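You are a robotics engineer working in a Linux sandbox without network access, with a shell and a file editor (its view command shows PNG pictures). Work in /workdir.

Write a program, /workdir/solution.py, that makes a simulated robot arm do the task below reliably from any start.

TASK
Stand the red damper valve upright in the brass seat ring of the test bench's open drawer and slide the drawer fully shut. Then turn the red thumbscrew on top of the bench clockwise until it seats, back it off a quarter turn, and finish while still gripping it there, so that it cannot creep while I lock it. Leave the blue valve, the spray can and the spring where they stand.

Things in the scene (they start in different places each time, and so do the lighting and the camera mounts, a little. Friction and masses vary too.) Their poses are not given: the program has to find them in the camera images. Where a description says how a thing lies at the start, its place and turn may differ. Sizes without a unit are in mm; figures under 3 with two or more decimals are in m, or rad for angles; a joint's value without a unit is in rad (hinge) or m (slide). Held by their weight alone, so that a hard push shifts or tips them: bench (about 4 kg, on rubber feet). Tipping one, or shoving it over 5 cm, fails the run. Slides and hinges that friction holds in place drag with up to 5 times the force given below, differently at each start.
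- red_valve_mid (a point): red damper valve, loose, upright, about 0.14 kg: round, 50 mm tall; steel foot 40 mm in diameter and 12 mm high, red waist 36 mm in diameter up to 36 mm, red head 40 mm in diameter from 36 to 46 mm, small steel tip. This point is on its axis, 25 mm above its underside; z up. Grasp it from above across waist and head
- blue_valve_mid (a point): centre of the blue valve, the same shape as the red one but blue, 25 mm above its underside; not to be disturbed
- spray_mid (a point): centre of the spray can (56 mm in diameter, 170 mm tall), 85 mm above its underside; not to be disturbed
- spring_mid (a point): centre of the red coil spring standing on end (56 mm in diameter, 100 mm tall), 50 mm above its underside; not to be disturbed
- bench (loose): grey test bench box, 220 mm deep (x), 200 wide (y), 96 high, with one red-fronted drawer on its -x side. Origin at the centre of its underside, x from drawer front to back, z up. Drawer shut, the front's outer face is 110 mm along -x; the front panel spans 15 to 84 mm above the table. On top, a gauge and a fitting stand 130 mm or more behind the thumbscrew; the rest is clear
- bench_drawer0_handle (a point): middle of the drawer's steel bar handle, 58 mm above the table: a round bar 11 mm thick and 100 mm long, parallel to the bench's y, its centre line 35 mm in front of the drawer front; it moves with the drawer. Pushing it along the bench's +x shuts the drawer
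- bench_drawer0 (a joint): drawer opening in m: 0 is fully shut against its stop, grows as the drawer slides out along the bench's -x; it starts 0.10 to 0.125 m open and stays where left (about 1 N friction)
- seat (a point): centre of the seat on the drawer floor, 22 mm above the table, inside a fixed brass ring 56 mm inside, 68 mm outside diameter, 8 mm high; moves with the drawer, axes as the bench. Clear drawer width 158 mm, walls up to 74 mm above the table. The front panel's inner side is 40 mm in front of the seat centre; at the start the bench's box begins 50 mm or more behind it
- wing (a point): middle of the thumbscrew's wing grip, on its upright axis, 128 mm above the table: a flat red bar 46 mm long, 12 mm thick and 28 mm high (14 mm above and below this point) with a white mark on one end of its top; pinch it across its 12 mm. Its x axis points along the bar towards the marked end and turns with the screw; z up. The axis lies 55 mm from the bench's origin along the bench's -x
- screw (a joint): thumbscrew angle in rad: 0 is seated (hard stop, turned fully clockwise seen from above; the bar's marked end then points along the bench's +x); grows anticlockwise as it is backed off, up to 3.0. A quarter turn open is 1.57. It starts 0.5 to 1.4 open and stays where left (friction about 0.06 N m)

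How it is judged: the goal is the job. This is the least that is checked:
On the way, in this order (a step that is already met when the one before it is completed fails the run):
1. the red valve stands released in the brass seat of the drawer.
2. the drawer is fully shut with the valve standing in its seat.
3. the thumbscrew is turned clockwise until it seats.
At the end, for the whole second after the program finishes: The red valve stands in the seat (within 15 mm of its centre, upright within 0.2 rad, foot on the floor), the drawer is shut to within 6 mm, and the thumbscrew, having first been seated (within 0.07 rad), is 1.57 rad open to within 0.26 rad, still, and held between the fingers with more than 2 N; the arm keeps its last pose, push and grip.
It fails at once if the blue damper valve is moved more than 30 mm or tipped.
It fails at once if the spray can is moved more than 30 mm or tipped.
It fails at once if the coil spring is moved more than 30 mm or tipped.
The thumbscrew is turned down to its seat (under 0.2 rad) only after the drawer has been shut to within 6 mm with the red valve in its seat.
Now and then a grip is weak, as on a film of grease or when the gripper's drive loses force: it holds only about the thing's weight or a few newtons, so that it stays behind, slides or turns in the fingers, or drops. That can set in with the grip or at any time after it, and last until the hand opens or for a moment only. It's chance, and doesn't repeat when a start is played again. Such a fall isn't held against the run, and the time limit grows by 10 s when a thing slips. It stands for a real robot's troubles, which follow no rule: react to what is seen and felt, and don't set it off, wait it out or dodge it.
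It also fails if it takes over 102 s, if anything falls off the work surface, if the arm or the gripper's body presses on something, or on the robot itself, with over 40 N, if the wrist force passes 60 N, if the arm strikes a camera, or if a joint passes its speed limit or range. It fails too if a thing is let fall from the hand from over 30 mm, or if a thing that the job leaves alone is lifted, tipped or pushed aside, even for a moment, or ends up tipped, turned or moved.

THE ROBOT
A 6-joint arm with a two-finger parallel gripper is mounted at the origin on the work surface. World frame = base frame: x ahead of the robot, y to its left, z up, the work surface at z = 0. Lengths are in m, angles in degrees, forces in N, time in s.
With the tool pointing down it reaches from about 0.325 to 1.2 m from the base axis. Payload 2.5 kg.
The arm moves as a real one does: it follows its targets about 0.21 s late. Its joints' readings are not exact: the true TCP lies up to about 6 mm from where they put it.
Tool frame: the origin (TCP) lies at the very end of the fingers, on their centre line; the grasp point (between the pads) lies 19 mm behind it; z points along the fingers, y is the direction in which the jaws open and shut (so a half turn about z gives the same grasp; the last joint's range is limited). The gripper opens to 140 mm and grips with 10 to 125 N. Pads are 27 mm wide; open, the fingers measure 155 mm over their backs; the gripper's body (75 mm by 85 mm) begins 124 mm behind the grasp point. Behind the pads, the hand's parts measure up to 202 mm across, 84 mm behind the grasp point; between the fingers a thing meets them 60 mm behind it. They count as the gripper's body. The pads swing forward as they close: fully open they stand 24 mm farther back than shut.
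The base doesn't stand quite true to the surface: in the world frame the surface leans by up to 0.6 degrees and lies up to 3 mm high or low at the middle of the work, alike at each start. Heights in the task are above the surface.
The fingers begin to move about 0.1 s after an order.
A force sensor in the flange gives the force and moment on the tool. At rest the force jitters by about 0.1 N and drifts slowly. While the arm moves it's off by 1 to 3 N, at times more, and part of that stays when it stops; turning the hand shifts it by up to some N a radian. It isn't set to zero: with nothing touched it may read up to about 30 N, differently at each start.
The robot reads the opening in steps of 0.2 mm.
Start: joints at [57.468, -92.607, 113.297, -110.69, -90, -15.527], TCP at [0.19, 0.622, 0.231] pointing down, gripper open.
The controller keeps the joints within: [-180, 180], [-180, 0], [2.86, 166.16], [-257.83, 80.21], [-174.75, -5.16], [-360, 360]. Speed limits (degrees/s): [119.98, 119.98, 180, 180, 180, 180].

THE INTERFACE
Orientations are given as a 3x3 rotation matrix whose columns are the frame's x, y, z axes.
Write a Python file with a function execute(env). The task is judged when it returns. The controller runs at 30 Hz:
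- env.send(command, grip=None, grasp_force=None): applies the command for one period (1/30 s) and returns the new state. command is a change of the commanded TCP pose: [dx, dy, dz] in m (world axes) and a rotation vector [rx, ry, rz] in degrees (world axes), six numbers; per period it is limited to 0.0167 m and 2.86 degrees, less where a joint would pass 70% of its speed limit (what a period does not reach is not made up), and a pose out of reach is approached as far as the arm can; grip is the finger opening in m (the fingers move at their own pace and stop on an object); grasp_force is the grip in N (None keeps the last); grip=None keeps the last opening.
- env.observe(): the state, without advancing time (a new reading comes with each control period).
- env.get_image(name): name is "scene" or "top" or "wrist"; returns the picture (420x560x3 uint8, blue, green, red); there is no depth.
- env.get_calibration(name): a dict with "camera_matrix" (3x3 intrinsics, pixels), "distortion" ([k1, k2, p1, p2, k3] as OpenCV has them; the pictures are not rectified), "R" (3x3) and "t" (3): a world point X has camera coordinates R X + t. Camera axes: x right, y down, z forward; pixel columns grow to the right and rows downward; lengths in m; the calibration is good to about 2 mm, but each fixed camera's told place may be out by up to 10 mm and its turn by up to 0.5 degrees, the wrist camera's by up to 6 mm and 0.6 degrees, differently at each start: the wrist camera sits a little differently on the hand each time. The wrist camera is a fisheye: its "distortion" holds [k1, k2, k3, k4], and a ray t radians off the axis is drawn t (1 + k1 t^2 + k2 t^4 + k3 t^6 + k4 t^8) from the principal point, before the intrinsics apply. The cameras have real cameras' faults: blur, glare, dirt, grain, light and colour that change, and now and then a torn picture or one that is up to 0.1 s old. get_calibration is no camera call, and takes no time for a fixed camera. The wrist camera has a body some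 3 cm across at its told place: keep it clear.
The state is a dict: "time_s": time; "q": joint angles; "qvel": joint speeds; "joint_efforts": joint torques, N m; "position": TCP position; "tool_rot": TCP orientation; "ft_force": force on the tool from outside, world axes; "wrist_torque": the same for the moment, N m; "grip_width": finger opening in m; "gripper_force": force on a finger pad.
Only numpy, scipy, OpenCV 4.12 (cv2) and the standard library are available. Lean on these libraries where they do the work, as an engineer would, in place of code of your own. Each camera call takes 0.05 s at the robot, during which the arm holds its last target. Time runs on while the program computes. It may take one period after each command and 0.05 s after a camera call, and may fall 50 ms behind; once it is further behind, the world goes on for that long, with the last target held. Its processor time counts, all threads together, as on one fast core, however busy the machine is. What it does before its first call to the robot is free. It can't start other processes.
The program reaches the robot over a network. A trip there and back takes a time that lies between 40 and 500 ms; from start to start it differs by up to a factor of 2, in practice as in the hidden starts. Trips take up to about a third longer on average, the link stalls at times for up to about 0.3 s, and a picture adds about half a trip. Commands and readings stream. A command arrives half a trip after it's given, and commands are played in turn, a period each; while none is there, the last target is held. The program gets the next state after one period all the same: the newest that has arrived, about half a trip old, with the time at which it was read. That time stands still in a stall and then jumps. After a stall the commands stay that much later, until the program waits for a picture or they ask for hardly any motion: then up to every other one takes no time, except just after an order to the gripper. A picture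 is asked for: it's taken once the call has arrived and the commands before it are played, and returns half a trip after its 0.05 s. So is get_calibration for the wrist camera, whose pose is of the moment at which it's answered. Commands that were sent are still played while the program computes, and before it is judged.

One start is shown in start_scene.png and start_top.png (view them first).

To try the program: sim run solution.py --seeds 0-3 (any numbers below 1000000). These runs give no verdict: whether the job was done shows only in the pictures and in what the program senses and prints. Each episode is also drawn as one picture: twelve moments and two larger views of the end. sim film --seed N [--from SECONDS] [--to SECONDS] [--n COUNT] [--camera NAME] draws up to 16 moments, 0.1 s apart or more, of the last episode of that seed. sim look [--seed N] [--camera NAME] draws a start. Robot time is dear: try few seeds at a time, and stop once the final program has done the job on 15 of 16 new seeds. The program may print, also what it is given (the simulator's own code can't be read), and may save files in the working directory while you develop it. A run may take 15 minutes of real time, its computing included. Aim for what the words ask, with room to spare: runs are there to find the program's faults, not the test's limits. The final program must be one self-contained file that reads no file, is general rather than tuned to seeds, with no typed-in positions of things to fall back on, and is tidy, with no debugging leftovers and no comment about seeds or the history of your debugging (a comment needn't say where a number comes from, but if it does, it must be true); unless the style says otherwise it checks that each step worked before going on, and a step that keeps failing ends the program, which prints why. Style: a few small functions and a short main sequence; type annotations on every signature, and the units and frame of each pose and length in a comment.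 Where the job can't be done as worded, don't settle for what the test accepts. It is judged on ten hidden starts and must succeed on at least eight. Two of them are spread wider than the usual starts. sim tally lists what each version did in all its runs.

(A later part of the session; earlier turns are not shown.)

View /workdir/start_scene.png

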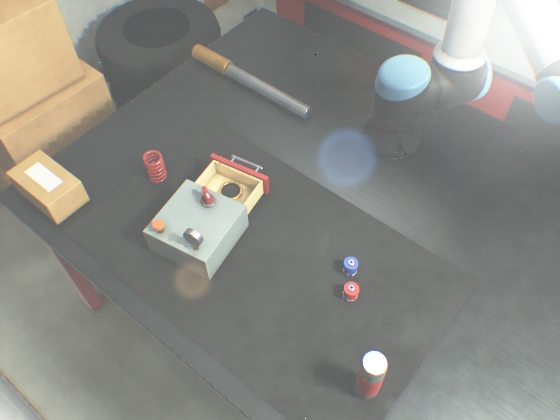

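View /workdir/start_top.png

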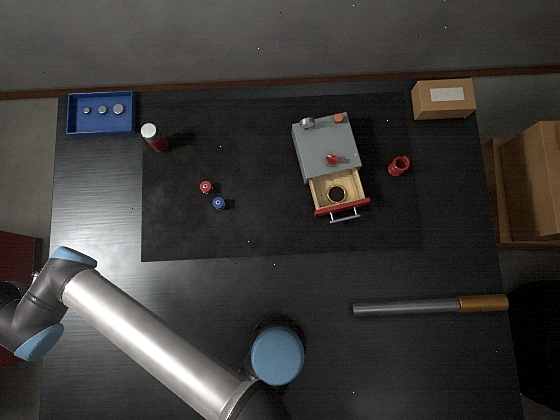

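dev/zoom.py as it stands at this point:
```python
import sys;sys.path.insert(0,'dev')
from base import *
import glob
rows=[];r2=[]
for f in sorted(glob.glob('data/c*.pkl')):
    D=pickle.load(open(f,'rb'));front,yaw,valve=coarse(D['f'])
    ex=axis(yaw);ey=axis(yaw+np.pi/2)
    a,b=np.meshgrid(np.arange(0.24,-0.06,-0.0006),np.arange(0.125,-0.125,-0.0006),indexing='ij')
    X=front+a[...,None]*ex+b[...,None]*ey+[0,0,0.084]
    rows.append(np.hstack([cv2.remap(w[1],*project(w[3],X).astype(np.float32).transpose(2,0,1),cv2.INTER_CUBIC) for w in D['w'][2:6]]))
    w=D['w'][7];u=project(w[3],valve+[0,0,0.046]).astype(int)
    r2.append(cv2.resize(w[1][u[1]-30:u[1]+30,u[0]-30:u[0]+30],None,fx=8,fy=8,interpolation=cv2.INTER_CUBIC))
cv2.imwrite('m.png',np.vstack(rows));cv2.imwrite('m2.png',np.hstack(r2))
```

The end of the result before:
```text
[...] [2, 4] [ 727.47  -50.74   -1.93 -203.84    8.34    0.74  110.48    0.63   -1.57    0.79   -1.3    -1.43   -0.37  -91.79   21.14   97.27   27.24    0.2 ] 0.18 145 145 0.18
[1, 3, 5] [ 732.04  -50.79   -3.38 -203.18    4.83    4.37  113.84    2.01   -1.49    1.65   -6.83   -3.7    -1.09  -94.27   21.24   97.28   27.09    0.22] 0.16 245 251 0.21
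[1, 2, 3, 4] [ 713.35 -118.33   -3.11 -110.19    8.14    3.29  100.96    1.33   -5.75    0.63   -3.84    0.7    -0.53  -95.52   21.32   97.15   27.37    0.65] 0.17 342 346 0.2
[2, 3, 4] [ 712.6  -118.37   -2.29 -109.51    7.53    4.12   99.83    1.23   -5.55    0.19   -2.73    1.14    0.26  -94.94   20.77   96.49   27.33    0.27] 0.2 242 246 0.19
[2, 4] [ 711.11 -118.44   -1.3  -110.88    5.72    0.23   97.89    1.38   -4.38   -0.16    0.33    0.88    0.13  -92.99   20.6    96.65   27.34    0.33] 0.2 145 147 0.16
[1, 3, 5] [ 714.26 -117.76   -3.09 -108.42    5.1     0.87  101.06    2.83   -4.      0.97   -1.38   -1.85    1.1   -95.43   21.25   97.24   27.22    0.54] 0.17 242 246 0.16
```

```bash
cd /workdir; cat > solution.py <<'E'
"""Seat the red valve in the drawer, shut the drawer, seat the thumbscrew and back it off.

Lengths are in m, angles in rad, forces in N, moments in N m and times in s. Points and
directions are in the world (robot base) frame unless a comment names another frame.
"""
from dataclasses import dataclass, replace
from typing import Any, Callable

import cv2
import numpy as np
from scipy.ndimage import gaussian_filter1d, maximum_filter
from scipy.optimize import least_squares
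from scipy.spatial.transform import Rotation

Array = np.ndarray
PERIOD = 1 / 30
UP = np.array([0.0, 0.0, 1.0])

# Bench frame, m: origin under the box's centre, x from the drawer to the back, z up.
BOX_FRONT, BOX_BACK, BOX_SIDE, BOX_TOP = -0.094, 0.110, 0.100, 0.096
PANEL_FACE, PANEL_SIDE, PANEL_TOP = -0.110, 0.097, 0.084  # with the drawer shut
SEAT_X, SEAT_Z, SEAT_RADIUS = PANEL_FACE + 0.0615, 0.022, 0.0275
HANDLE_FACE = PANEL_FACE - 0.0405
WING_X, WING_TOP = -0.055, 0.142

# Valve and hand, m.
VALVE_DIAMETER, VALVE_HEAD = 0.040, 0.046  # the head's top, above the underside
VALVE_GRIP = 0.017  # TCP above the valve's underside: the fingertips clear the ring
WING_THICKNESS = 0.012
PAD_HALF_WIDTH = 0.0135
TRAVEL_Z = 0.205  # TCP height that clears everything on the table
CARRY_Z = 0.125  # TCP height at which a held valve clears the drawer and the box

# Searched part of the table: world x and y of each cell, m.
CELL = 0.004
GRID = np.stack(np.meshgrid(np.arange(0.26, 0.96, CELL), np.arange(-0.58, 0.58, CELL),
                            0.0, indexing="ij"), -1)[:, :, 0]
TRIES = 3


class Failure(Exception):
    """A step that could not be done; the message says why."""


def heading(yaw: float) -> Array:
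    """Horizontal unit vector at this angle from world x."""
    return np.array([np.cos(yaw), np.sin(yaw), 0.0])


def pointing_down(yaw: float) -> Rotation:
    """Tool orientation with the fingers down and tool x (the camera's side) along yaw."""
    return Rotation.from_euler("xz", [np.pi, yaw])


def at_height(point: Array, z: float) -> Array:
    """The point with its world z replaced."""
    return np.array([point[0], point[1], z])


def distance_to_segment(points: Array, a: Array, b: Array) -> Array:
    """Horizontal distance, m, from each point to the segment a-b."""
    rel, span = points[..., :2] - a[:2], (b - a)[:2]
    share = np.clip(rel @ span / (span @ span + 1e-12), 0, 1)
    return np.linalg.norm(rel - share[..., None] * span, axis=-1)


# ---------------------------------------------------------------- pictures

@dataclass
class View:
    """A picture and its camera: a world point X (m) has camera coordinates rot X + shift."""
    image: Array
    matrix: Array
    distortion: Array
    rot: Array
    shift: Array

    @property
    def centre(self) -> Array:
        """The camera's place in the world, m."""
        return -self.rot.T @ self.shift

    def project(self, points: Array) -> Array:
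        """Pixels (..., 2) of world points (..., 3)."""
        local = points.reshape(-1, 3) @ self.rot.T + self.shift
        if len(self.distortion) == 4:
            pixels = cv2.fisheye.distortPoints((local[:, :2] / local[:, 2:])[None],
                                               self.matrix, self.distortion)
        elif self.distortion.any():
            pixels = cv2.projectPoints(local, np.zeros(3), np.zeros(3), self.matrix,
                                       self.distortion)[0]
        else:
            pixels = (local / local[:, 2:]) @ self.matrix[:2].T
        return pixels.reshape(points.shape[:-1] + (2,))

    def sample(self, picture: Array, points: Array) -> Array:
        """A picture's values at a (rows, columns, 3) array of world points."""
        return cv2.remap(picture, self.project(points).astype(np.float32), None, cv2.INTER_LINEAR)

    def remounted(self, mount: Array) -> "View":
        """The view with its camera shifted (m) and turned (rotation vector), in camera axes."""
        turn = cv2.Rodrigues(mount[3:])[0]
        return replace(self, rot=turn @ self.rot, shift=turn @ self.shift + mount[:3])

    def tint(self, colour: str) -> Array:
        """How "red" or "blue" each pixel is, 0 to 1; wood, brass and orange are not red."""
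        b, g, r = cv2.split(cv2.GaussianBlur(self.image.astype(np.float32), (0, 0), 0.7))
        if colour == "red":
            return np.clip((r - g - 0.8 * np.abs(g - b)) / (r + 60), 0, 1)
        return np.clip((b - r) / (b + 60) - 0.08, 0, 1)


def take_view(env: Any, name: str) -> View:
    """A picture with the camera's told calibration."""
    told = env.get_calibration(name)
    return View(env.get_image(name),
                *(np.array(told[key], float) for key in ("camera_matrix", "distortion", "R", "t")))


def patch(half: float, step: float) -> Array:
    """Square horizontal grid (n, n, 3) of offsets out to +-half, m; rows run along x."""
    ticks = np.arange(-round(half / step), round(half / step) + 1) * step
    return np.stack(np.meshgrid(ticks, ticks, 0.0, indexing="ij"), -1)[:, :, 0]


def blurred_like(view: View, template: Array, point: Array, step: float) -> Array:
    """A template with cells of step m, blurred as the camera blurs things at this point."""
    pixel = np.linalg.norm(point - view.centre) / view.matrix[0, 0]
    return cv2.GaussianBlur(template.astype(np.float32), (0, 0), 1.1 * pixel / step)


# ---------------------------------------------------------------- the bench

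@dataclass
class Bench:
    """The bench's origin (world, m), its yaw and lean about world x and y, the opening (m)."""
    origin: Array
    angles: Array
    opening: float

    @property
    def yaw(self) -> float:
        return float(self.angles[0])

    def world(self, points: Any) -> Array:
        """Bench-frame points in the world frame, m."""
        return np.asarray(points) @ Rotation.from_euler("zxy", self.angles).as_matrix().T + self.origin

    def local(self, points: Array) -> Array:
        """World points in the bench frame, m."""
        return (points - self.origin) @ Rotation.from_euler("zxy", self.angles).as_matrix()

    @property
    def seat(self) -> Array:
        """Centre of the seat on the drawer floor, world, m."""
        return self.world([SEAT_X - self.opening, 0, SEAT_Z])

    def covers(self, points: Array, margin: float) -> Array:
        """Whether world points lie within margin (m) of the box's and drawer's outline."""
        x, y, _ = np.moveaxis(self.local(points), -1, 0)
        return ((x > PANEL_FACE - self.opening - margin) & (x < BOX_BACK + margin)
                & (np.abs(y) < BOX_SIDE + margin))


def guess_bench(views: list[View]) -> Bench:
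    """Rough bench pose from the drawer's long red front, with the drawer taken as half way."""
    red = sum(np.sqrt(v.sample(v.tint("red"), GRID + 0.075 * UP)) for v in views)
    offsets, best = patch(0.12, CELL), (-np.inf, GRID[0, 0], 0.0)
    for yaw in np.radians(np.arange(-60, 61, 3)):
        along, across = np.abs(offsets @ heading(yaw)), np.abs(offsets @ heading(yaw + np.pi / 2))
        bar = (along < 0.008) & (across < 0.09)
        around = (along < 0.03) & (across < 0.11) & ~bar
        score = cv2.filter2D(red, -1, (bar / bar.sum() - around / around.sum()).astype(np.float32))
        cell = np.unravel_index(score.argmax(), score.shape)
        if score[cell] > best[0]:
            best = (score[cell], GRID[cell], yaw)
    _, panel, yaw = best
    opening = 0.112
    return Bench(panel + (opening - PANEL_FACE - 0.008) * heading(yaw), np.array([yaw, 0, 0]), opening)


def bench_edges(opening: float, bloom: float, with_seat: bool) -> tuple[Array, Array, Array]:
    """Edge points (bench frame, m), the direction in which the picture falls, and its channel.

    The channels are brightness, red and wood. Bloom (m) is how much too large the box looks.
    """
    face = PANEL_FACE - opening
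    lines = [((BOX_BACK + bloom, -0.09, BOX_TOP), (BOX_BACK + bloom, 0.04, BOX_TOP), (1, 0, 0), 0, 12),
             ((face, -0.085, PANEL_TOP), (face, 0.085, PANEL_TOP), (-1, 0, 0), 1, 16)]
    for sign in (-1, 1):
        side, end = sign * (BOX_SIDE + bloom), sign * PANEL_SIDE
        lines += [((-0.085, side, BOX_TOP), (0.095, side, BOX_TOP), (0, sign, 0), 0, 16),
                  ((face + 0.005, end, PANEL_TOP), (face + 0.011, end, PANEL_TOP), (0, sign, 0), 1, 2)]
    if opening > 0.02:
        lines.append(((BOX_FRONT - bloom, -0.07, BOX_TOP), (BOX_FRONT - bloom, 0.07, BOX_TOP), (1, 0, 0), 2, 12))
    parts = [(np.linspace(a, b, n), np.tile(fall, (n, 1)), np.full(n, channel))
             for a, b, fall, channel, n in lines]
    if with_seat:
        spokes = np.array([heading(a) for a in np.linspace(0, 2 * np.pi, 24, endpoint=False)])
        parts.append((SEAT_RADIUS * spokes + [SEAT_X - opening, 0, SEAT_Z + 0.004], -spokes, np.full(24, 0)))
    points, falls, channels = (np.concatenate(part) for part in zip(*parts))
    return points, falls, channels
E
echo
```

```bash
cd /workdir; cat >> solution.py <<'E'


def find_edges(view: View, channels: Array, bench: Bench, edges: tuple[Array, Array, Array],
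               reach: float) -> tuple[Array, Array, Array]:
    """Each edge's pixel within reach (m) of the model, its normal, and whether it was seen."""
    points, falls, channel = edges
    steps, index = np.arange(-reach, reach + 1e-6, 0.0005), np.arange(len(points))
    lines = bench.world(points[:, None] + falls[:, None] * steps[:, None])
    slope = -gaussian_filter1d(view.sample(channels, lines)[index, :, channel], 2, order=1, mode="nearest")
    peak, pixels = slope.argmax(1), view.project(lines)
    normal = pixels[:, -1] - pixels[:, 0]
    column, row = pixels[index, peak].T
    behind_hand = (row > 262) | ((row > 212) & ((column < 226) | (column > 312)))
    seen = (slope[index, peak] > 0.6) & (peak > 1) & (peak < len(steps) - 2) & ~behind_hand
    return pixels[index, peak], normal / np.linalg.norm(normal, axis=1)[:, None], seen


def fit_bench(views: list[View], guess: Bench, survey: bool) -> tuple[Bench, Array, float]:
    """Fit the bench's edges in wrist views; returns it, a mount correction and the share that fit.

    A survey also uses the empty seat, and frees the height, the lean and the camera's mount.
    """
    loose = 1.0 if survey else 0.01
    prior = np.r_[guess.origin, guess.angles, guess.opening, np.zeros(7)]
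    spread = np.r_[0.05, 0.05, 0.004 * loose, 0.2, [0.006 * loose] * 2, 0.05,
                   [0.003 * loose] * 3, [0.005 * loose] * 3, 0.001]
    channels = []
    for view in views:
        b, g, r = cv2.split(cv2.GaussianBlur(view.image.astype(np.float32), (0, 0), 0.7))
        channels.append(cv2.merge([(b + g + r) / 3, r - g, r - b]))

    def model(change: Array) -> tuple[Bench, Array, tuple[Array, Array, Array]]:
        p = prior + change * spread
        return Bench(p[:3], p[3:6], p[6]), p[7:13], bench_edges(p[6], p[13], guess.opening > 0.05, survey)

    def misfit(change: Array) -> Array:
        bench, mount, edges = model(change)
        points = bench.world(edges[0])
        return np.concatenate([((view.remounted(mount).project(points) - pixel) * normal).sum(1)[seen]
                               for view, (pixel, normal, seen) in zip(views, found)])

    def cost(change: Array, scale: float) -> Array:
        error = misfit(change)
        return np.r_[2 * scale * np.sign(error) * np.sqrt(np.log1p((error / scale) ** 2)), change]

    change = np.zeros(len(prior))
    for reach in (0.025, 0.012, 0.005, 0.004) if survey else (0.012, 0.005, 0.004):
        bench, mount, edges = model(change)
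        found = [find_edges(view.remounted(mount), picture, bench, edges, reach)
                 for view, picture in zip(views, channels)]
        change = least_squares(cost, change, args=(100 * reach,), max_nfev=10).x
    bench, mount, edges = model(change)
    return bench, mount, float((np.abs(misfit(change)) < 1).sum() / (len(views) * len(edges[0])))


def swept(view: View, top: Array, offsets: Array, depths: Array) -> Array:
    """Where the rays through top + offsets pass at these depths (m) below, as offsets from top."""
    slope = (top - view.centre) / (view.centre[2] - top[2]) * [1, 1, 0]
    return offsets + depths[:, None, None, None] * slope


def wing_angle(views: list[View], bench: Bench) -> tuple[float, float]:
    """The thumbscrew's angle and how well (0 to 1) the marked bar on its red hub matches there."""
    top, offsets = bench.world([WING_X, 0, WING_TOP]), patch(0.032, 0.001)
    angles = np.radians(np.arange(-20, 180, 2))
    scores = np.zeros(len(angles))
    for view in views:
        red = view.sample(view.tint("red"), top + patch(0.034, 0.001))
        rays = swept(view, top, offsets, np.linspace(0, 0.028, 5))
        hub = np.linalg.norm(rays[-1], axis=-1) < 0.017
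        for i, angle in enumerate(angles + bench.yaw):
            along, across = rays @ heading(angle), np.abs(rays @ heading(angle + np.pi / 2))
            bar = ((np.abs(along) < 0.023) & (across < 0.006)).any(0)
            mark = (along[0] > 0.005) & (along[0] < 0.021) & (across[0] < 0.003)
            template = blurred_like(view, (bar | hub) & ~mark, top, 0.001)
            scores[i] += cv2.matchTemplate(red, template, cv2.TM_CCOEFF_NORMED).max() / len(views)
    return float(angles[scores.argmax()]), float(scores.max())


# ---------------------------------------------------------------- things on the table

def match_valve(view: View, tint: Array, foot: Array, reach: float) -> tuple[Array, float]:
    """The best place for a standing valve's underside within reach (m) of foot, and its match."""
    top, step = foot + VALVE_HEAD * UP, 0.001
    radius = np.linalg.norm(swept(view, top, patch(0.036, step), np.linspace(0, 0.034, 8)), axis=-1)
    tip = np.linalg.norm(swept(view, top, patch(0.036, step), np.array([-0.003]))[0], axis=-1) < 0.009
    template = blurred_like(view, ((radius[:3] < 0.020).any(0) | (radius < 0.018).any(0)) & ~tip, top, step)
    score = cv2.matchTemplate(view.sample(tint, top + patch(0.036 + reach, step)), template,
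                              cv2.TM_CCOEFF_NORMED)
    cell = np.unravel_index(score.argmax(), score.shape)
    return foot + patch(reach, step)[cell], float(score[cell])


def coloured_spots(views: list[View], tints: list[Array], bench: Bench) -> list[Array]:
    """Places on the table, beside the bench, that several views show tinted; strongest first."""
    points = GRID + (bench.origin[2] + 0.04) * UP
    maps = [cv2.GaussianBlur(view.sample(tint, points), (0, 0), 0.012 / CELL) for view, tint in zip(views, tints)]
    strength = np.sort(maps, axis=0)[:-1].mean(0) if len(maps) > 2 else np.min(maps, axis=0)
    peaks = (strength == maximum_filter(strength, 15)) & (strength > 0.03) & ~bench.covers(points, 0.015)
    return [at_height(p, bench.origin[2]) for p in points[peaks][np.argsort(-strength[peaks])][:6]]
E
python3 - <<'E'
import re
s=open('/workdir/solution.py').read()
s=s.replace("def bench_edges(opening: float, bloom: float, with_seat: bool)","def bench_edges(opening: float, bloom: float, is_open: bool, with_seat: bool)").replace("    if opening > 0.02:\n","    if is_open:\n")
open('/workdir/solution.py','w').write(s)
E
cat > dev/t1.py <<'E'
import sys;sys.path.insert(0,'.')
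from solution import *
import glob,pickle,time
np.set_printoptions(precision=1,suppress=True,linewidth=160)
def V(c,i): return View(i,*(np.array(c[k],float) for k in ("camera_matrix", "distortion", "R", "t")))
for f in sorted(glob.glob('data/c*.pkl')):
    D=pickle.load(open(f,'rb'));F=[V(*x) for x in D['f']];W=[V(w[3],w[1]) for w in D['w']]
    t=time.time();g=guess_bench(F);t1=time.time();b,m,q=fit_bench(W[2:5],g,True);print(f,b.origin*1e3,b.angles*1e3,b.opening,m*1e3,q,t1-t,time.time()-t1)
    W=[w.remounted(m) for w in W]
    for i in (1,3,5):
        b2,_,q=fit_bench([W[i]],b,False);print('  ',(b2.origin-b.origin)*1e3,(b2.yaw-b.yaw)*1e3,(b2.opening-b.opening)*1e3,q)
    t=time.time();print([np.round(wing_angle([w],b),2).tolist() for w in W[1:6]],time.time()-t)
    vs=F+W[2:5]
    for col in('red','blue'):
        t=time.time();T=[v.tint(col) for v in vs]
        for p in coloured_spots(vs,T,b):
            r=[match_valve(v,t_,p,0.024) for v,t_ in zip(vs,T)]
            print(col,p*1e3,[round(x[1],2) for x in r],[ (lambda x:(x[0]*1e3,round(x[1],2)))(match_valve(W[i],W[i].tint(col),p,.024)) for i in(0,7)])
        print(time.time()-t)
E
python3 dev/t1.py
```

```text
data/c38149.pkl [697.1 -28.    0.5] [-58.7   5.9   2.6] 0.12440623691212237 [ 2.2 -0.3 -0.3 -6.5 -2.1 -0.8] 0.7633333333333333 0.08199691772460938 0.15137815475463867
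   [1.  0.3 0. ] 2.304533704803914 1.1273470428648098 0.9868421052631579
   [ 0.6 -0.   0. ] 3.676667370003918 0.7120663621475037 0.9210526315789473
   [ 1.8 -1.5  0. ] -6.67286798390658 0.0 0.5657894736842105
[[1.15, 0.92], [0.84, 0.9], [1.05, 0.85], [1.08, 0.93], [0.98, 0.89]] 0.22803783416748047
red [ 536.  -372.     0.5] [0.58, 0.59, 0.53, 0.59, 0.24] [(array([ 529. , -369. ,    0.5]), 0.62), (array([ 530. , -350. ,    0.5]), 0.63)]
red [720.  368.    0.5] [0.78, 0.62, 0.35, 0.53, 0.56] [(array([729. , 353. ,   0.5]), 0.78), (array([744. , 358. ,   0.5]), 0.56)]
red [428.  348.    0.5] [0.95, 0.95, 0.64, 0.53, 0.94] [(array([417. , 351. ,   0.5]), 0.91), (array([415. , 351. ,   0.5]), 0.93)]
red [ 836.  -108.     0.5] [0.78, 0.25, 0.89, 0.57, 0.86] [(array([ 812. , -108. ,    0.5]), 0.0), (array([857. , -84. ,   0.5]), 0.12)]
0.11869668960571289
blue [900.  576.    0.5] [0.55, 0.0, 0.0, 0.52, 0.54] [(array([914. , 552. ,   0.5]), 0.57), (array([904. , 596. ,   0.5]), 0.58)]
blue [548.  156.    0.5] [0.95, 0.95, 0.74, 0.89, 0.95] [(array([545. , 158. ,   0.5]), 0.94), (array([545. , 159. ,   0.5]), 0.95)]
0.0653231143951416
data/c53358.pkl [729.8 -51.   -3.6] [-201.9    9.9    6.6] 0.11361260055622775 [ 0.6 -3.1  1.5 -5.9 -1.8 -0.4] 0.7866666666666666 0.08509325981140137 0.17194557189941406
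   [-0.1  0.4  0. ] 1.825297444479984 0.4588019001643129 0.9868421052631579
   [0.  0.1 0. ] 1.9351499899820934 0.01456860838321139 0.9078947368421053
   [ 1.1 -1.5  0. ] -5.98579041659078 0.0 0.618421052631579
[[0.77, 0.94], [0.7, 0.91], [0.91, 0.93], [0.91, 0.94], [0.8, 0.91]] 0.23501014709472656
red [ 532.  -432.    -3.6] [0.58, 0.58, 0.52, 0.5, 0.0] [(array([ 517. , -456. ,   -3.6]), 0.5), (array([ 527. , -408. ,   -3.6]), 0.53)]
red [640.  396.   -3.6] [0.79, 0.69, 0.28, 0.69, 0.64] [(array([637. , 404. ,  -3.6]), 0.83), (array([634. , 404. ,  -3.6]), 0.65)]
red [640.  144.   -3.6] [0.93, 0.91, 0.26, 0.73, 0.92] [(array([639. , 156. ,  -3.6]), 0.93), (array([638. , 156. ,  -3.6]), 0.97)]
0.08870983123779297
blue [908.  556.   -3.6] [0.56, 0.0, 0.0, 0.66, 0.6] [(array([909. , 538. ,  -3.6]), 0.59), (array([908. , 544. ,  -3.6]), 0.59)]
blue [820.  496.   -3.6] [0.41, 0.0, 0.0, 0.56, 0.48] [(array([831. , 505. ,  -3.6]), 0.39), (array([796. , 494. ,  -3.6]), 0.47)]
blue [520.  324.   -3.6] [0.98, 0.87, 0.0, 0.0, 0.77] [(array([513. , 335. ,  -3.6]), 0.76), (array([496. , 300. ,  -3.6]), 0.0)]
blue [832.  560.   -3.6] [0.5, 0.0, 0.0, 0.36, 0.67] [(array([830. , 568. ,  -3.6]), 0.53), (array([823. , 548. ,  -3.6]), 0.63)]
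0.10027360916137695
data/c63373.pkl [ 713.  -118.5   -3.2] [-110.1    6.3    2.6] 0.10082403341057923 [ 1.1 -5.2  0.8 -2.1  1.2  0.3] 0.81 0.08614492416381836 0.15271258354187012
   [-0.4  0.2  0. ] 2.7101919215155172 -0.1509811541265671 0.9868421052631579
   [0.1 0.1 0. ] 2.5303880103036693 -0.1806157042922446 0.9473684210526315
   [ 1.  -0.5  0. ] -1.5913663116992605 0.0 0.5394736842105263
[[0.8, 0.97], [0.8, 0.93], [0.84, 0.96], [0.84, 0.96], [0.8, 0.95]] 0.22980380058288574
red [ 512.  -440.    -3.2] [0.67, 0.52, 0.62, 0.62, 0.51] [(array([ 508. , -416. ,   -3.2]), 0.53), (array([ 499. , -446. ,   -3.2]), 0.58)]
red [720.  372.   -3.2] [0.8, 0.7, 0.39, 0.61, 0.61] [(array([724. , 371. ,  -3.2]), 0.6), (array([718. , 371. ,  -3.2]), 0.59)]
red [580.  272.   -3.2] [0.95, 0.89, 0.58, 0.95, 0.96] [(array([572. , 275. ,  -3.2]), 0.95), (array([571. , 274. ,  -3.2]), 0.95)]
red [724.  452.   -3.2] [0.0, 0.21, 0.64, 0.78, 0.77] [(array([742. , 440. ,  -3.2]), 0.47), (array([701. , 444. ,  -3.2]), 0.61)]
red [ 840.  -204.    -3.2] [0.55, 0.29, 0.73, 0.89, 0.86] [(array([ 856. , -180. ,   -3.2]), 0.61), (array([ 860. , -180. ,   -3.2]), 0.69)]
red [ 844.  -512.    -3.2] [0.2, 0.56, 0.72, 0.69, 0.55] [(array([ 847. , -536. ,   -3.2]), 0.39), (array([ 829. , -528. ,   -3.2]), 0.61)]
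0.14374375343322754
blue [504.  292.   -3.2] [0.82, 0.82, 0.0, 0.7, 0.97] [(array([480. , 268. ,  -3.2]), 0.0), (array([480. , 268. ,  -3.2]), 0.0)]
blue [920.  576.   -3.2] [0.43, 0.0, 0.0, 0.59, 0.58] [(array([933. , 552. ,  -3.2]), 0.36), (array([928. , 600. ,  -3.2]), 0.39)]
blue [808.  488.   -3.2] [0.41, 0.0, 0.0, 0.6, 0.59] [(array([798. , 512. ,  -3.2]), 0.46), (array([797. , 512. ,  -3.2]), 0.33)]
blue [876.  484.   -3.2] [0.41, 0.0, 0.0, 0.62, 0.5] [(array([852. , 508. ,  -3.2]), 0.38), (array([852. , 506. ,  -3.2]), 0.22)]
blue [824.  560.   -3.2] [0.0, 0.0, 0.0, 0.45, 0.57] [(array([800. , 536. ,  -3.2]), 0.5), (array([800. , 536. ,  -3.2]), 0.42)]
0.1265087127685547
```

```bash
cd /workdir; python3 - <<'E'
s=open('/workdir/solution.py').read()
s=s.replace("(r - g - 0.8 * np.abs(g - b)) / (r + 60)","(r - np.maximum(g, b) - 1.2 * np.maximum(g - b, 0)) / (r + 60)")
open('/workdir/solution.py','w').write(s)
E
cat > dev/t2.py <<'E'
import sys;sys.path.insert(0,'.')
from solution import *
import glob,pickle,time,itertools
def V(c,i): return View(i,*(np.array(c[k],float) for k in ("camera_matrix", "distortion", "R", "t")))
S=[]
for f in sorted(glob.glob('data/c*.pkl')):
    D=pickle.load(open(f,'rb'));F=[V(*x) for x in D['f']];W=[V(w[3],w[1]) for w in D['w']]
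    b,m,q=fit_bench(W[2:5],guess_bench(F),True);S.append((b,[w.remounted(m) for w in W[1:6]]))
def wa(view,bench,hr,hd,m0,m1,mw):
    top, offsets = bench.world([WING_X, 0, WING_TOP]), patch(0.032, 0.001)
    angles = np.radians(np.arange(30, 80, 2));sc=[]
    red = view.sample(view.tint("red"), top + patch(0.034, 0.001))
    rays = swept(view, top, offsets, np.linspace(0, 0.028, 5))
    hub = (np.linalg.norm(swept(view, top, offsets, np.linspace(0.028,hd, 3)), axis=-1) < hr).any(0)
    for angle in angles+bench.yaw:
        along, across = rays @ heading(angle), np.abs(rays @ heading(angle + np.pi / 2))
        bar = ((np.abs(along) < 0.023) & (across < 0.006)).any(0)
        mark = (along[0] > m0) & (along[0] < m1) & (across[0] < mw)
        sc.append(cv2.matchTemplate(red, blurred_like(view, (bar | hub) & ~mark, top, 0.001), cv2.TM_CCOEFF_NORMED).max())
    return angles[np.argmax(sc)],max(sc)
p=[.017,.028,.005,.021,.003];st=[.001,.005,.002,.001,.0007]
def ev(p): return np.array([[wa(v,b,*p) for v in W] for b,W in S])
best=ev(p)[...,1].mean()
for it in range(4):
    for i in range(5):
        for s in(1,-1):
            q=list(p);q[i]+=s*st[i];e=ev(q)[...,1].mean()
            if e>best:best,p=e,q;break
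    print(p,best)
print(ev(p).round(2).transpose(2,0,1))
E
python3 dev/t2.py; python3 dev/t1.py | grep red
```

```text
[0.016, 0.028, 0.007, 0.022000000000000002, 0.0037] 0.9418315609296163
[0.015, 0.033, 0.005, 0.023000000000000003, 0.0044] 0.9502072334289551
[0.015, 0.033, 0.005, 0.024000000000000004, 0.0051] 0.9511138876279195
[0.015, 0.033, 0.007, 0.025000000000000005, 0.0051] 0.9516770402590434
[[[1.15 0.84 1.08 1.01 1.08]
  [0.87 0.7  0.91 0.87 0.87]
  [0.87 0.84 0.84 0.8  0.87]]

 [[0.96 0.95 0.9  0.96 0.9 ]
  [0.97 0.93 0.97 0.96 0.93]
  [0.99 0.96 0.98 0.97 0.95]]]
red [ 536.  -372.     0.5] [0.59, 0.59, 0.53, 0.59, 0.25] [(array([ 529. , -369. ,    0.5]), 0.62), (array([ 530. , -352. ,    0.5]), 0.62)]
red [720.  368.    0.5] [0.78, 0.63, 0.35, 0.53, 0.56] [(array([729. , 353. ,   0.5]), 0.78), (array([744. , 358. ,   0.5]), 0.57)]
red [428.  348.    0.5] [0.95, 0.95, 0.63, 0.51, 0.94] [(array([417. , 351. ,   0.5]), 0.91), (array([415. , 351. ,   0.5]), 0.94)]
red [ 532.  -432.    -3.6] [0.58, 0.59, 0.52, 0.5, 0.0] [(array([ 517. , -456. ,   -3.6]), 0.51), (array([ 527. , -408. ,   -3.6]), 0.53)]
red [640.  396.   -3.6] [0.8, 0.69, 0.25, 0.69, 0.64] [(array([637. , 404. ,  -3.6]), 0.83), (array([634. , 404. ,  -3.6]), 0.65)]
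red [640.  144.   -3.6] [0.93, 0.9, 0.13, 0.73, 0.93] [(array([639. , 156. ,  -3.6]), 0.93), (array([638. , 156. ,  -3.6]), 0.97)]
red [ 512.  -444.    -3.2] [0.67, 0.55, 0.65, 0.65, 0.52] [(array([ 507. , -420. ,   -3.2]), 0.52), (array([ 499. , -446. ,   -3.2]), 0.58)]
red [720.  372.   -3.2] [0.79, 0.71, 0.4, 0.6, 0.6] [(array([724. , 371. ,  -3.2]), 0.6), (array([718. , 371. ,  -3.2]), 0.59)]
red [580.  272.   -3.2] [0.95, 0.89, 0.59, 0.95, 0.96] [(array([572. , 275. ,  -3.2]), 0.94), (array([571. , 274. ,  -3.2]), 0.95)]
red [724.  456.   -3.2] [0.0, 0.18, 0.58, 0.79, 0.78] [(array([742. , 439. ,  -3.2]), 0.47), (array([701. , 445. ,  -3.2]), 0.61)]
red [ 836.  -200.    -3.2] [0.49, 0.27, 0.44, 0.77, 0.85] [(array([ 856. , -176. ,   -3.2]), 0.66), (array([ 860. , -177. ,   -3.2]), 0.7)]
red [ 928.  -492.    -3.2] [0.0, 0.51, 0.58, 0.33, 0.21] [(array([ 952. , -516. ,   -3.2]), 0.34), (array([ 952. , -487. ,   -3.2]), 0.36)]
```

```bash
cd /workdir; python3 - <<'E'
s=open('/workdir/solution.py').read()
s=s.replace("hub = np.linalg.norm(rays[-1], axis=-1) < 0.017","hub = np.linalg.norm(swept(view, top, offsets, np.array([0.030]))[0], axis=-1) < 0.0155")
s=s.replace("mark = (along[0] > 0.005) & (along[0] < 0.021) & (across[0] < 0.003)","mark = (along[0] > 0.006) & (along[0] < 0.023) & (across[0] < 0.0045)")
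s+='''

def survey_table(views: list[View], bench: Bench) -> tuple[list[Array], list[Array]]:
    """The red things, the most valve-like first, and the blue things (undersides, world, m)."""
    reds = [view.tint("red") for view in views]

    def likeness(spot: Array) -> float:
        return sum(sorted(match_valve(view, red, spot, 0.02)[1] for view, red in zip(views, reds))[-3:])

    return (sorted(coloured_spots(views, reds, bench), key=likeness, reverse=True),
            coloured_spots(views, [view.tint("blue") for view in views], bench))


# ---------------------------------------------------------------- the arm

class Arm:
    """The robot, with its commanded TCP pose (world frame) and its latest state."""

    def __init__(self, env: Any) -> None:
        self.env = env
        self.state = env.observe()
        self.target, self.turn = self.position, self.orientation
        view = take_view(env, "wrist")
        # The wrist camera with its pose relative to the tool frame.
        self.camera = replace(view, rot=view.rot @ self.turn.as_matrix(),
                              shift=view.shift + view.rot @ self.target)

    @property
    def position(self) -> Array:
        return np.array(self.state["position"], float)

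    @property
    def orientation(self) -> Rotation:
        return Rotation.from_matrix(self.state["tool_rot"])

    @property
    def wrench(self) -> Array:
        """Force (N) and moment (N m) on the tool in world axes, with the sensor's offset."""
        return np.r_[self.state["ft_force"], self.state["wrist_torque"]]

    @property
    def width(self) -> float:
        return float(self.state["grip_width"])

    def step(self, target: Array, turn: Rotation, grip: float | None = None,
             force: float | None = None) -> None:
        """Command this pose for one period."""
        change = np.r_[target - self.target, (turn * self.turn.inv()).as_rotvec(degrees=True)]
        self.state = self.env.send(change, grip=grip, grasp_force=force)
        self.target, self.turn = target, turn

    def hold(self, seconds: float) -> Array:
        """Keep the pose; returns the mean wrench meanwhile."""
        readings = []
        for _ in range(max(1, round(seconds / PERIOD))):
            self.step(self.target, self.turn)
            readings.append(self.wrench)
        return np.mean(readings, axis=0)

    def arrived(self) -> bool:
        return (np.linalg.norm(self.position - self.target) < 0.0008
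                and (self.orientation * self.turn.inv()).magnitude() < 0.005)

    def settle(self) -> None:
        """Wait, for two seconds at most, until the arm reports the commanded pose."""
        for _ in range(60):
            if self.arrived():
                return
            self.hold(PERIOD)

    def move(self, target: Array, turn: Rotation | None = None, speed: float = 0.4,
             grip: float | None = None) -> None:
        """Go straight to a pose, smoothly, at up to speed (m/s); grip is a finger opening (m)."""
        start, first = self.target, self.turn
        swing = ((first if turn is None else turn) * first.inv()).as_rotvec()
        seconds = np.pi / 2 * max(np.linalg.norm(target - start) / speed, np.linalg.norm(swing) / 1.4, 0.25)
        count = int(np.ceil(seconds / PERIOD))
        for i in range(1, count + 1):
            share = (1 - np.cos(np.pi * i / count)) / 2
            self.step(start + share * (target - start), Rotation.from_rotvec(share * swing) * first,
                      grip if i == 1 else None)

    def feel(self, direction: Array, distance: float, zero: Array, limit: float, lead: float) -> bool:
        """Advance until something pushes back with limit (N) over the zero wrench; False if nothing does.

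        The command keeps within lead (m) of the reported position, so that the link's delay
        cannot drive the hand far into what it meets.
        """
        start, travelled = self.target, 0.0
        for _ in range(300):
            if (zero - self.wrench)[:3] @ direction > limit:
                return True
            behind = (self.target - self.position) @ direction
            if travelled >= distance and behind < 0.0005:
                break
            travelled = min(distance, travelled + np.clip(lead - behind, 0, lead / 8))
            self.step(start + travelled * direction, self.turn)
        return False

    def fingers(self, opening: float, force: float | None = None) -> None:
        """Order a finger opening (m) and wait until the fingers have reached it or stopped."""
        first = last = self.width
        self.step(self.target, self.turn, opening, force)
        since = self.state["time_s"]
        for _ in range(75):
            self.hold(PERIOD)
            if abs(self.width - last) > 0.0005 or abs(self.width - first) < 0.002:
                last, since = self.width, self.state["time_s"]
            if abs(self.width - opening) < 0.001 or self.state["time_s"] - since > 0.25:
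                return

    def look(self) -> View:
        """A wrist picture with the arm at rest."""
        self.hold(0.4)
        for _ in range(TRIES):
            image = self.env.get_image("wrist")
            self.state = self.env.observe()
            if self.arrived():
                break
            self.settle()
        rot = self.camera.rot @ self.orientation.as_matrix().T
        return replace(self.camera, image=image, rot=rot, shift=self.camera.shift - rot @ self.position)

    def look_down_on(self, point: Array, yaw: float, z: float) -> View:
        """A wrist picture from straight above a point, with the TCP at height z."""
        turn = pointing_down(yaw)
        self.move(at_height(point - turn.apply(self.camera.centre), z), turn)
        return self.look()


# ---------------------------------------------------------------- the job

def survey(arm: Arm) -> tuple[Bench, list[View]]:
    """Measure the bench and the wrist camera's mount from three sides; returns all views too."""
    for _ in range(TRIES):
        fixed = [take_view(arm.env, name) for name in ("top", "scene")]
        guess = guess_bench(fixed)
        middle = guess.world([-0.12, 0, 0])
        views = [arm.look_down_on(middle, guess.yaw + turn, 0.19) for turn in (1.55, 0, -1.55)]
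        bench, mount, share = fit_bench(views, guess, survey=True)
        if share > 0.55:
            arm.camera = arm.camera.remounted(mount)
            print(f"bench: {share:.0%} of its edges fit, drawer {bench.opening * 1000:.0f} mm open")
            return bench, fixed + [view.remounted(mount) for view in views]
        arm.move(at_height(arm.target, TRAVEL_Z), pointing_down(guess.yaw))
    raise Failure("the bench was not found in the pictures")


def clearest_yaw(valve: Array, bench: Bench, tall: list[Array], low: list[Array]) -> float:
    """The tool yaw for a grasp that leaves most room around the fingers and their knuckles."""
    def room(yaw: float) -> float:
        jaw = heading(yaw + np.pi / 2)
        gaps = [distance_to_segment(p, valve - 0.08 * jaw, valve + 0.08 * jaw) - 0.055 for p in tall]
        gaps += [distance_to_segment(p, valve - 0.045 * jaw, valve + 0.045 * jaw) - 0.035 for p in low]
        knuckles = valve + np.outer([-0.075, 0.075], jaw)
        gaps += [margin - 0.02 for margin in np.arange(0, 0.06, 0.005) if bench.covers(knuckles, margin).any()]
        return min(gaps + [0.04]) - 0.005 * abs(yaw - bench.yaw)

    return max(bench.yaw + np.radians(np.arange(-90, 91, 10)), key=room)


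def pick_valve(arm: Arm, valve: Array, yaw: float) -> bool:
    """Grasp the standing valve (its underside, world, m) from above; whether it is held."""
    arm.move(at_height(valve, arm.target[2]), pointing_down(yaw), grip=0.066)
    arm.move(valve + 0.07 * UP)
    arm.move(valve + VALVE_GRIP * UP, speed=0.12)
    arm.settle()
    arm.fingers(0.0, 25.0)
    return holds_valve(arm)


def holds_valve(arm: Arm) -> bool:
    return abs(arm.width - VALVE_DIAMETER) < 0.007


def place_valve(arm: Arm, bench: Bench) -> bool:
    """Carry the held valve over the seat and lower it until it stands; False if it gets lost."""
    arm.move(at_height(arm.target, CARRY_Z), speed=0.25)
    if not holds_valve(arm):
        return False
    arm.move(at_height(bench.seat, CARRY_Z), pointing_down(bench.yaw), speed=0.3)
    if not holds_valve(arm):
        return False
    arm.move(bench.seat + (VALVE_GRIP + 0.012) * UP, speed=0.15)
    arm.settle()
    return arm.feel(-UP, 0.02, arm.hold(0.2), 4.0, 0.003) and holds_valve(arm)


def seat_valve(arm: Arm, bench: Bench, views: list[View]) -> None:
    """Stand the red valve in the seat and see that it is there."""
    reds, blues = survey_table(views, bench)
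    valve = reds[0]
    for _ in range(TRIES):
        yaw = clearest_yaw(valve, bench, reds[1:], blues)
        arm.move(at_height(valve, TRAVEL_Z), pointing_down(yaw))
        view = arm.look()
        valve, match = match_valve(view, view.tint("red"), valve, 0.03)
        print(f"valve: match {match:.2f}")
        if match < 0.8:
            continue
        placed = pick_valve(arm, valve, yaw) and place_valve(arm, bench)
        arm.fingers(0.066)
        arm.move(at_height(arm.target, 0.17 if placed else TRAVEL_Z))
        if placed:
            view = arm.look()
            found, match = match_valve(view, view.tint("red"), bench.seat, 0.02)
            print(f"valve: {np.round((found - bench.seat) * 1000)} mm from the seat's centre, match {match:.2f}")
            return
    raise Failure("the valve could not be stood in its seat")


def shut_drawer(arm: Arm, bench: Bench) -> tuple[Bench, View]:
    """Push the handle with the shut fingers; returns the bench as seen afterwards, and that view."""
    forward = heading(bench.yaw)
    for _ in range(TRIES):
        def behind_handle(gap: float) -> Array:
            return bench.world([HANDLE_FACE - PAD_HALF_WIDTH - gap, 0, 0.044])

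        start = behind_handle(bench.opening + 0.015)
        arm.move(at_height(start, arm.target[2]), pointing_down(bench.yaw), grip=0.0)
        arm.move(start, speed=0.25)
        arm.settle()
        zero = arm.hold(0.2)
        arm.move(behind_handle(0.007), speed=0.08)
        stopped = arm.feel(forward, 0.017, zero, 12.0, 0.003)
        arm.move(arm.target - 0.015 * forward)
        arm.move(at_height(arm.target, 0.17), grip=0.14)
        view = arm.look_down_on(bench.world([WING_X - 0.02, 0, 0]), bench.yaw, 0.17)
        bench, _, share = fit_bench([view], replace(bench, opening=0.0), survey=False)
        print(f"drawer: stop felt {stopped}, seen {bench.opening * 1000:.1f} mm open, {share:.0%} of the edges fit")
        if share > 0.6 and bench.opening < 0.004:
            return bench, view
    raise Failure("the drawer could not be shut")


def set_screw(arm: Arm, bench: Bench, views: list[View]) -> None:
    angle, match = wing_angle(views, bench)
    print(f"screw: {angle:.2f} rad open, match {match:.2f}")
    grip = bench.world([WING_X, 0, WING_TOP - 0.021])
    yaw = bench.yaw + angle
    arm.move(at_height(grip, 0.165), pointing_down(yaw), grip=0.045)
    arm.move(grip, speed=0.12)
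    arm.settle()
    zero = arm.hold(0.2)
    arm.fingers(0.0, 50.0)
    arm.hold(0.5)
    for i in range(300):
        if (arm.wrench - zero)[5] > 0.6 or yaw < bench.yaw - 0.2:
            break
        yaw -= (0.5 if yaw > bench.yaw + 0.15 else 0.08) * PERIOD
        arm.step(arm.target, pointing_down(yaw))
    print("seated at", yaw - bench.yaw)
    arm.hold(0.7)
    arm.move(arm.target, pointing_down(bench.yaw + np.pi / 2))
    arm.settle()
    arm.hold(0.5)


def execute(env: Any) -> None:
    """Do the job, or print why it had to be given up."""
    arm = Arm(env)
    try:
        bench, views = survey(arm)
        seat_valve(arm, bench, views)
        print(wing_angle(views[2:], bench))
        bench, view = shut_drawer(arm, bench)
        set_screw(arm, bench, [view])
    except Failure as reason:
        print(f"Stopped: {reason}.")
'''
open('/workdir/solution.py','w').write(s)
E
cat > dev/wrap.py <<'E'

_execute=execute
class _Rec:
    def __init__(s,env): s.env=env;s.log=[];s.im=[];s.p=np.zeros(6);s.marks=[]
    def send(s,c,grip=None,grasp_force=None):
        st=s.env.send(c,grip=grip,grasp_force=grasp_force);s.p=s.p+c;s.log.append((s.p,grip,st));return st
    def observe(s): return s.env.observe()
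    def get_calibration(s,n):
        c=s.env.get_calibration(n);s.im.append((n,'cal',c));return c
    def get_image(s,n):
        i=s.env.get_image(n);s.im.append((n,i,s.env.observe()));return i
def execute(env):
    import pickle,builtins,time,traceback
    r=_Rec(env)
    globals()['print']=lambda *a:builtins.print(f"[{env.observe()['time_s']:.1f}]",*a)
    try:_execute(r)
    except Exception: builtins.print(traceback.format_exc())
    f=f'/workdir/data/r{abs(int(env.observe()["ft_force"][0]*1e6))%1000000}.pkl';builtins.print(f)
    pickle.dump((r.log,r.im),open(f,'wb'))
E
cat > dev/run.sh <<'E'
cd /workdir; cat solution.py $2 dev/wrap.py > dev/rec.py; sim run dev/rec.py --seeds $1
E
bash dev/run.sh 0-1
```

```text
seed 0: ran (16.56 s, 0.46 s of it while the program computed)
  peaks (forces smoothed over 0.04 s; joint_speed as a share of its limit): {'wrist_N': 1.23, 'joint_speed': 0.49}
  printed:
    [10.7] bench: 73% of its edges fit, drawer 117 mm open
    [13.0] valve: match 0.51
    [14.1] valve: match 0.44
    [15.2] valve: match 0.54
    [15.2] Stopped: the valve could not be stood in its seat.
    /workdir/data/r541107.pkl
seed 1: ran (43.32 s, 0.65 s of it while the program computed)
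  peaks (forces smoothed over 0.04 s; joint_speed as a share of its limit): {'wrist_N': 30.53, 'joint_speed': 0.48}
  printed:
    [10.1] bench: 87% of its edges fit, drawer 106 mm open
    [12.6] valve: match 0.94
    [22.3] valve: [2. 1. 0.] mm from the seat's centre, match 0.95
    [22.5] (0.8028514559173916, 0.9002653956413269)
    [30.7] drawer: stop felt True, seen 0.7 mm open, 95% of the edges fit
    [30.8] screw: 0.91 rad open, match 0.94
    [38.2] seated at -0.05376212229628269
    /workdir/data/r201499.pkl
seed 0 drawn, picture: /workdir/pics/film_6_0.png
seed 1 drawn, picture: /workdir/pics/film_6_1.png
2 run
```

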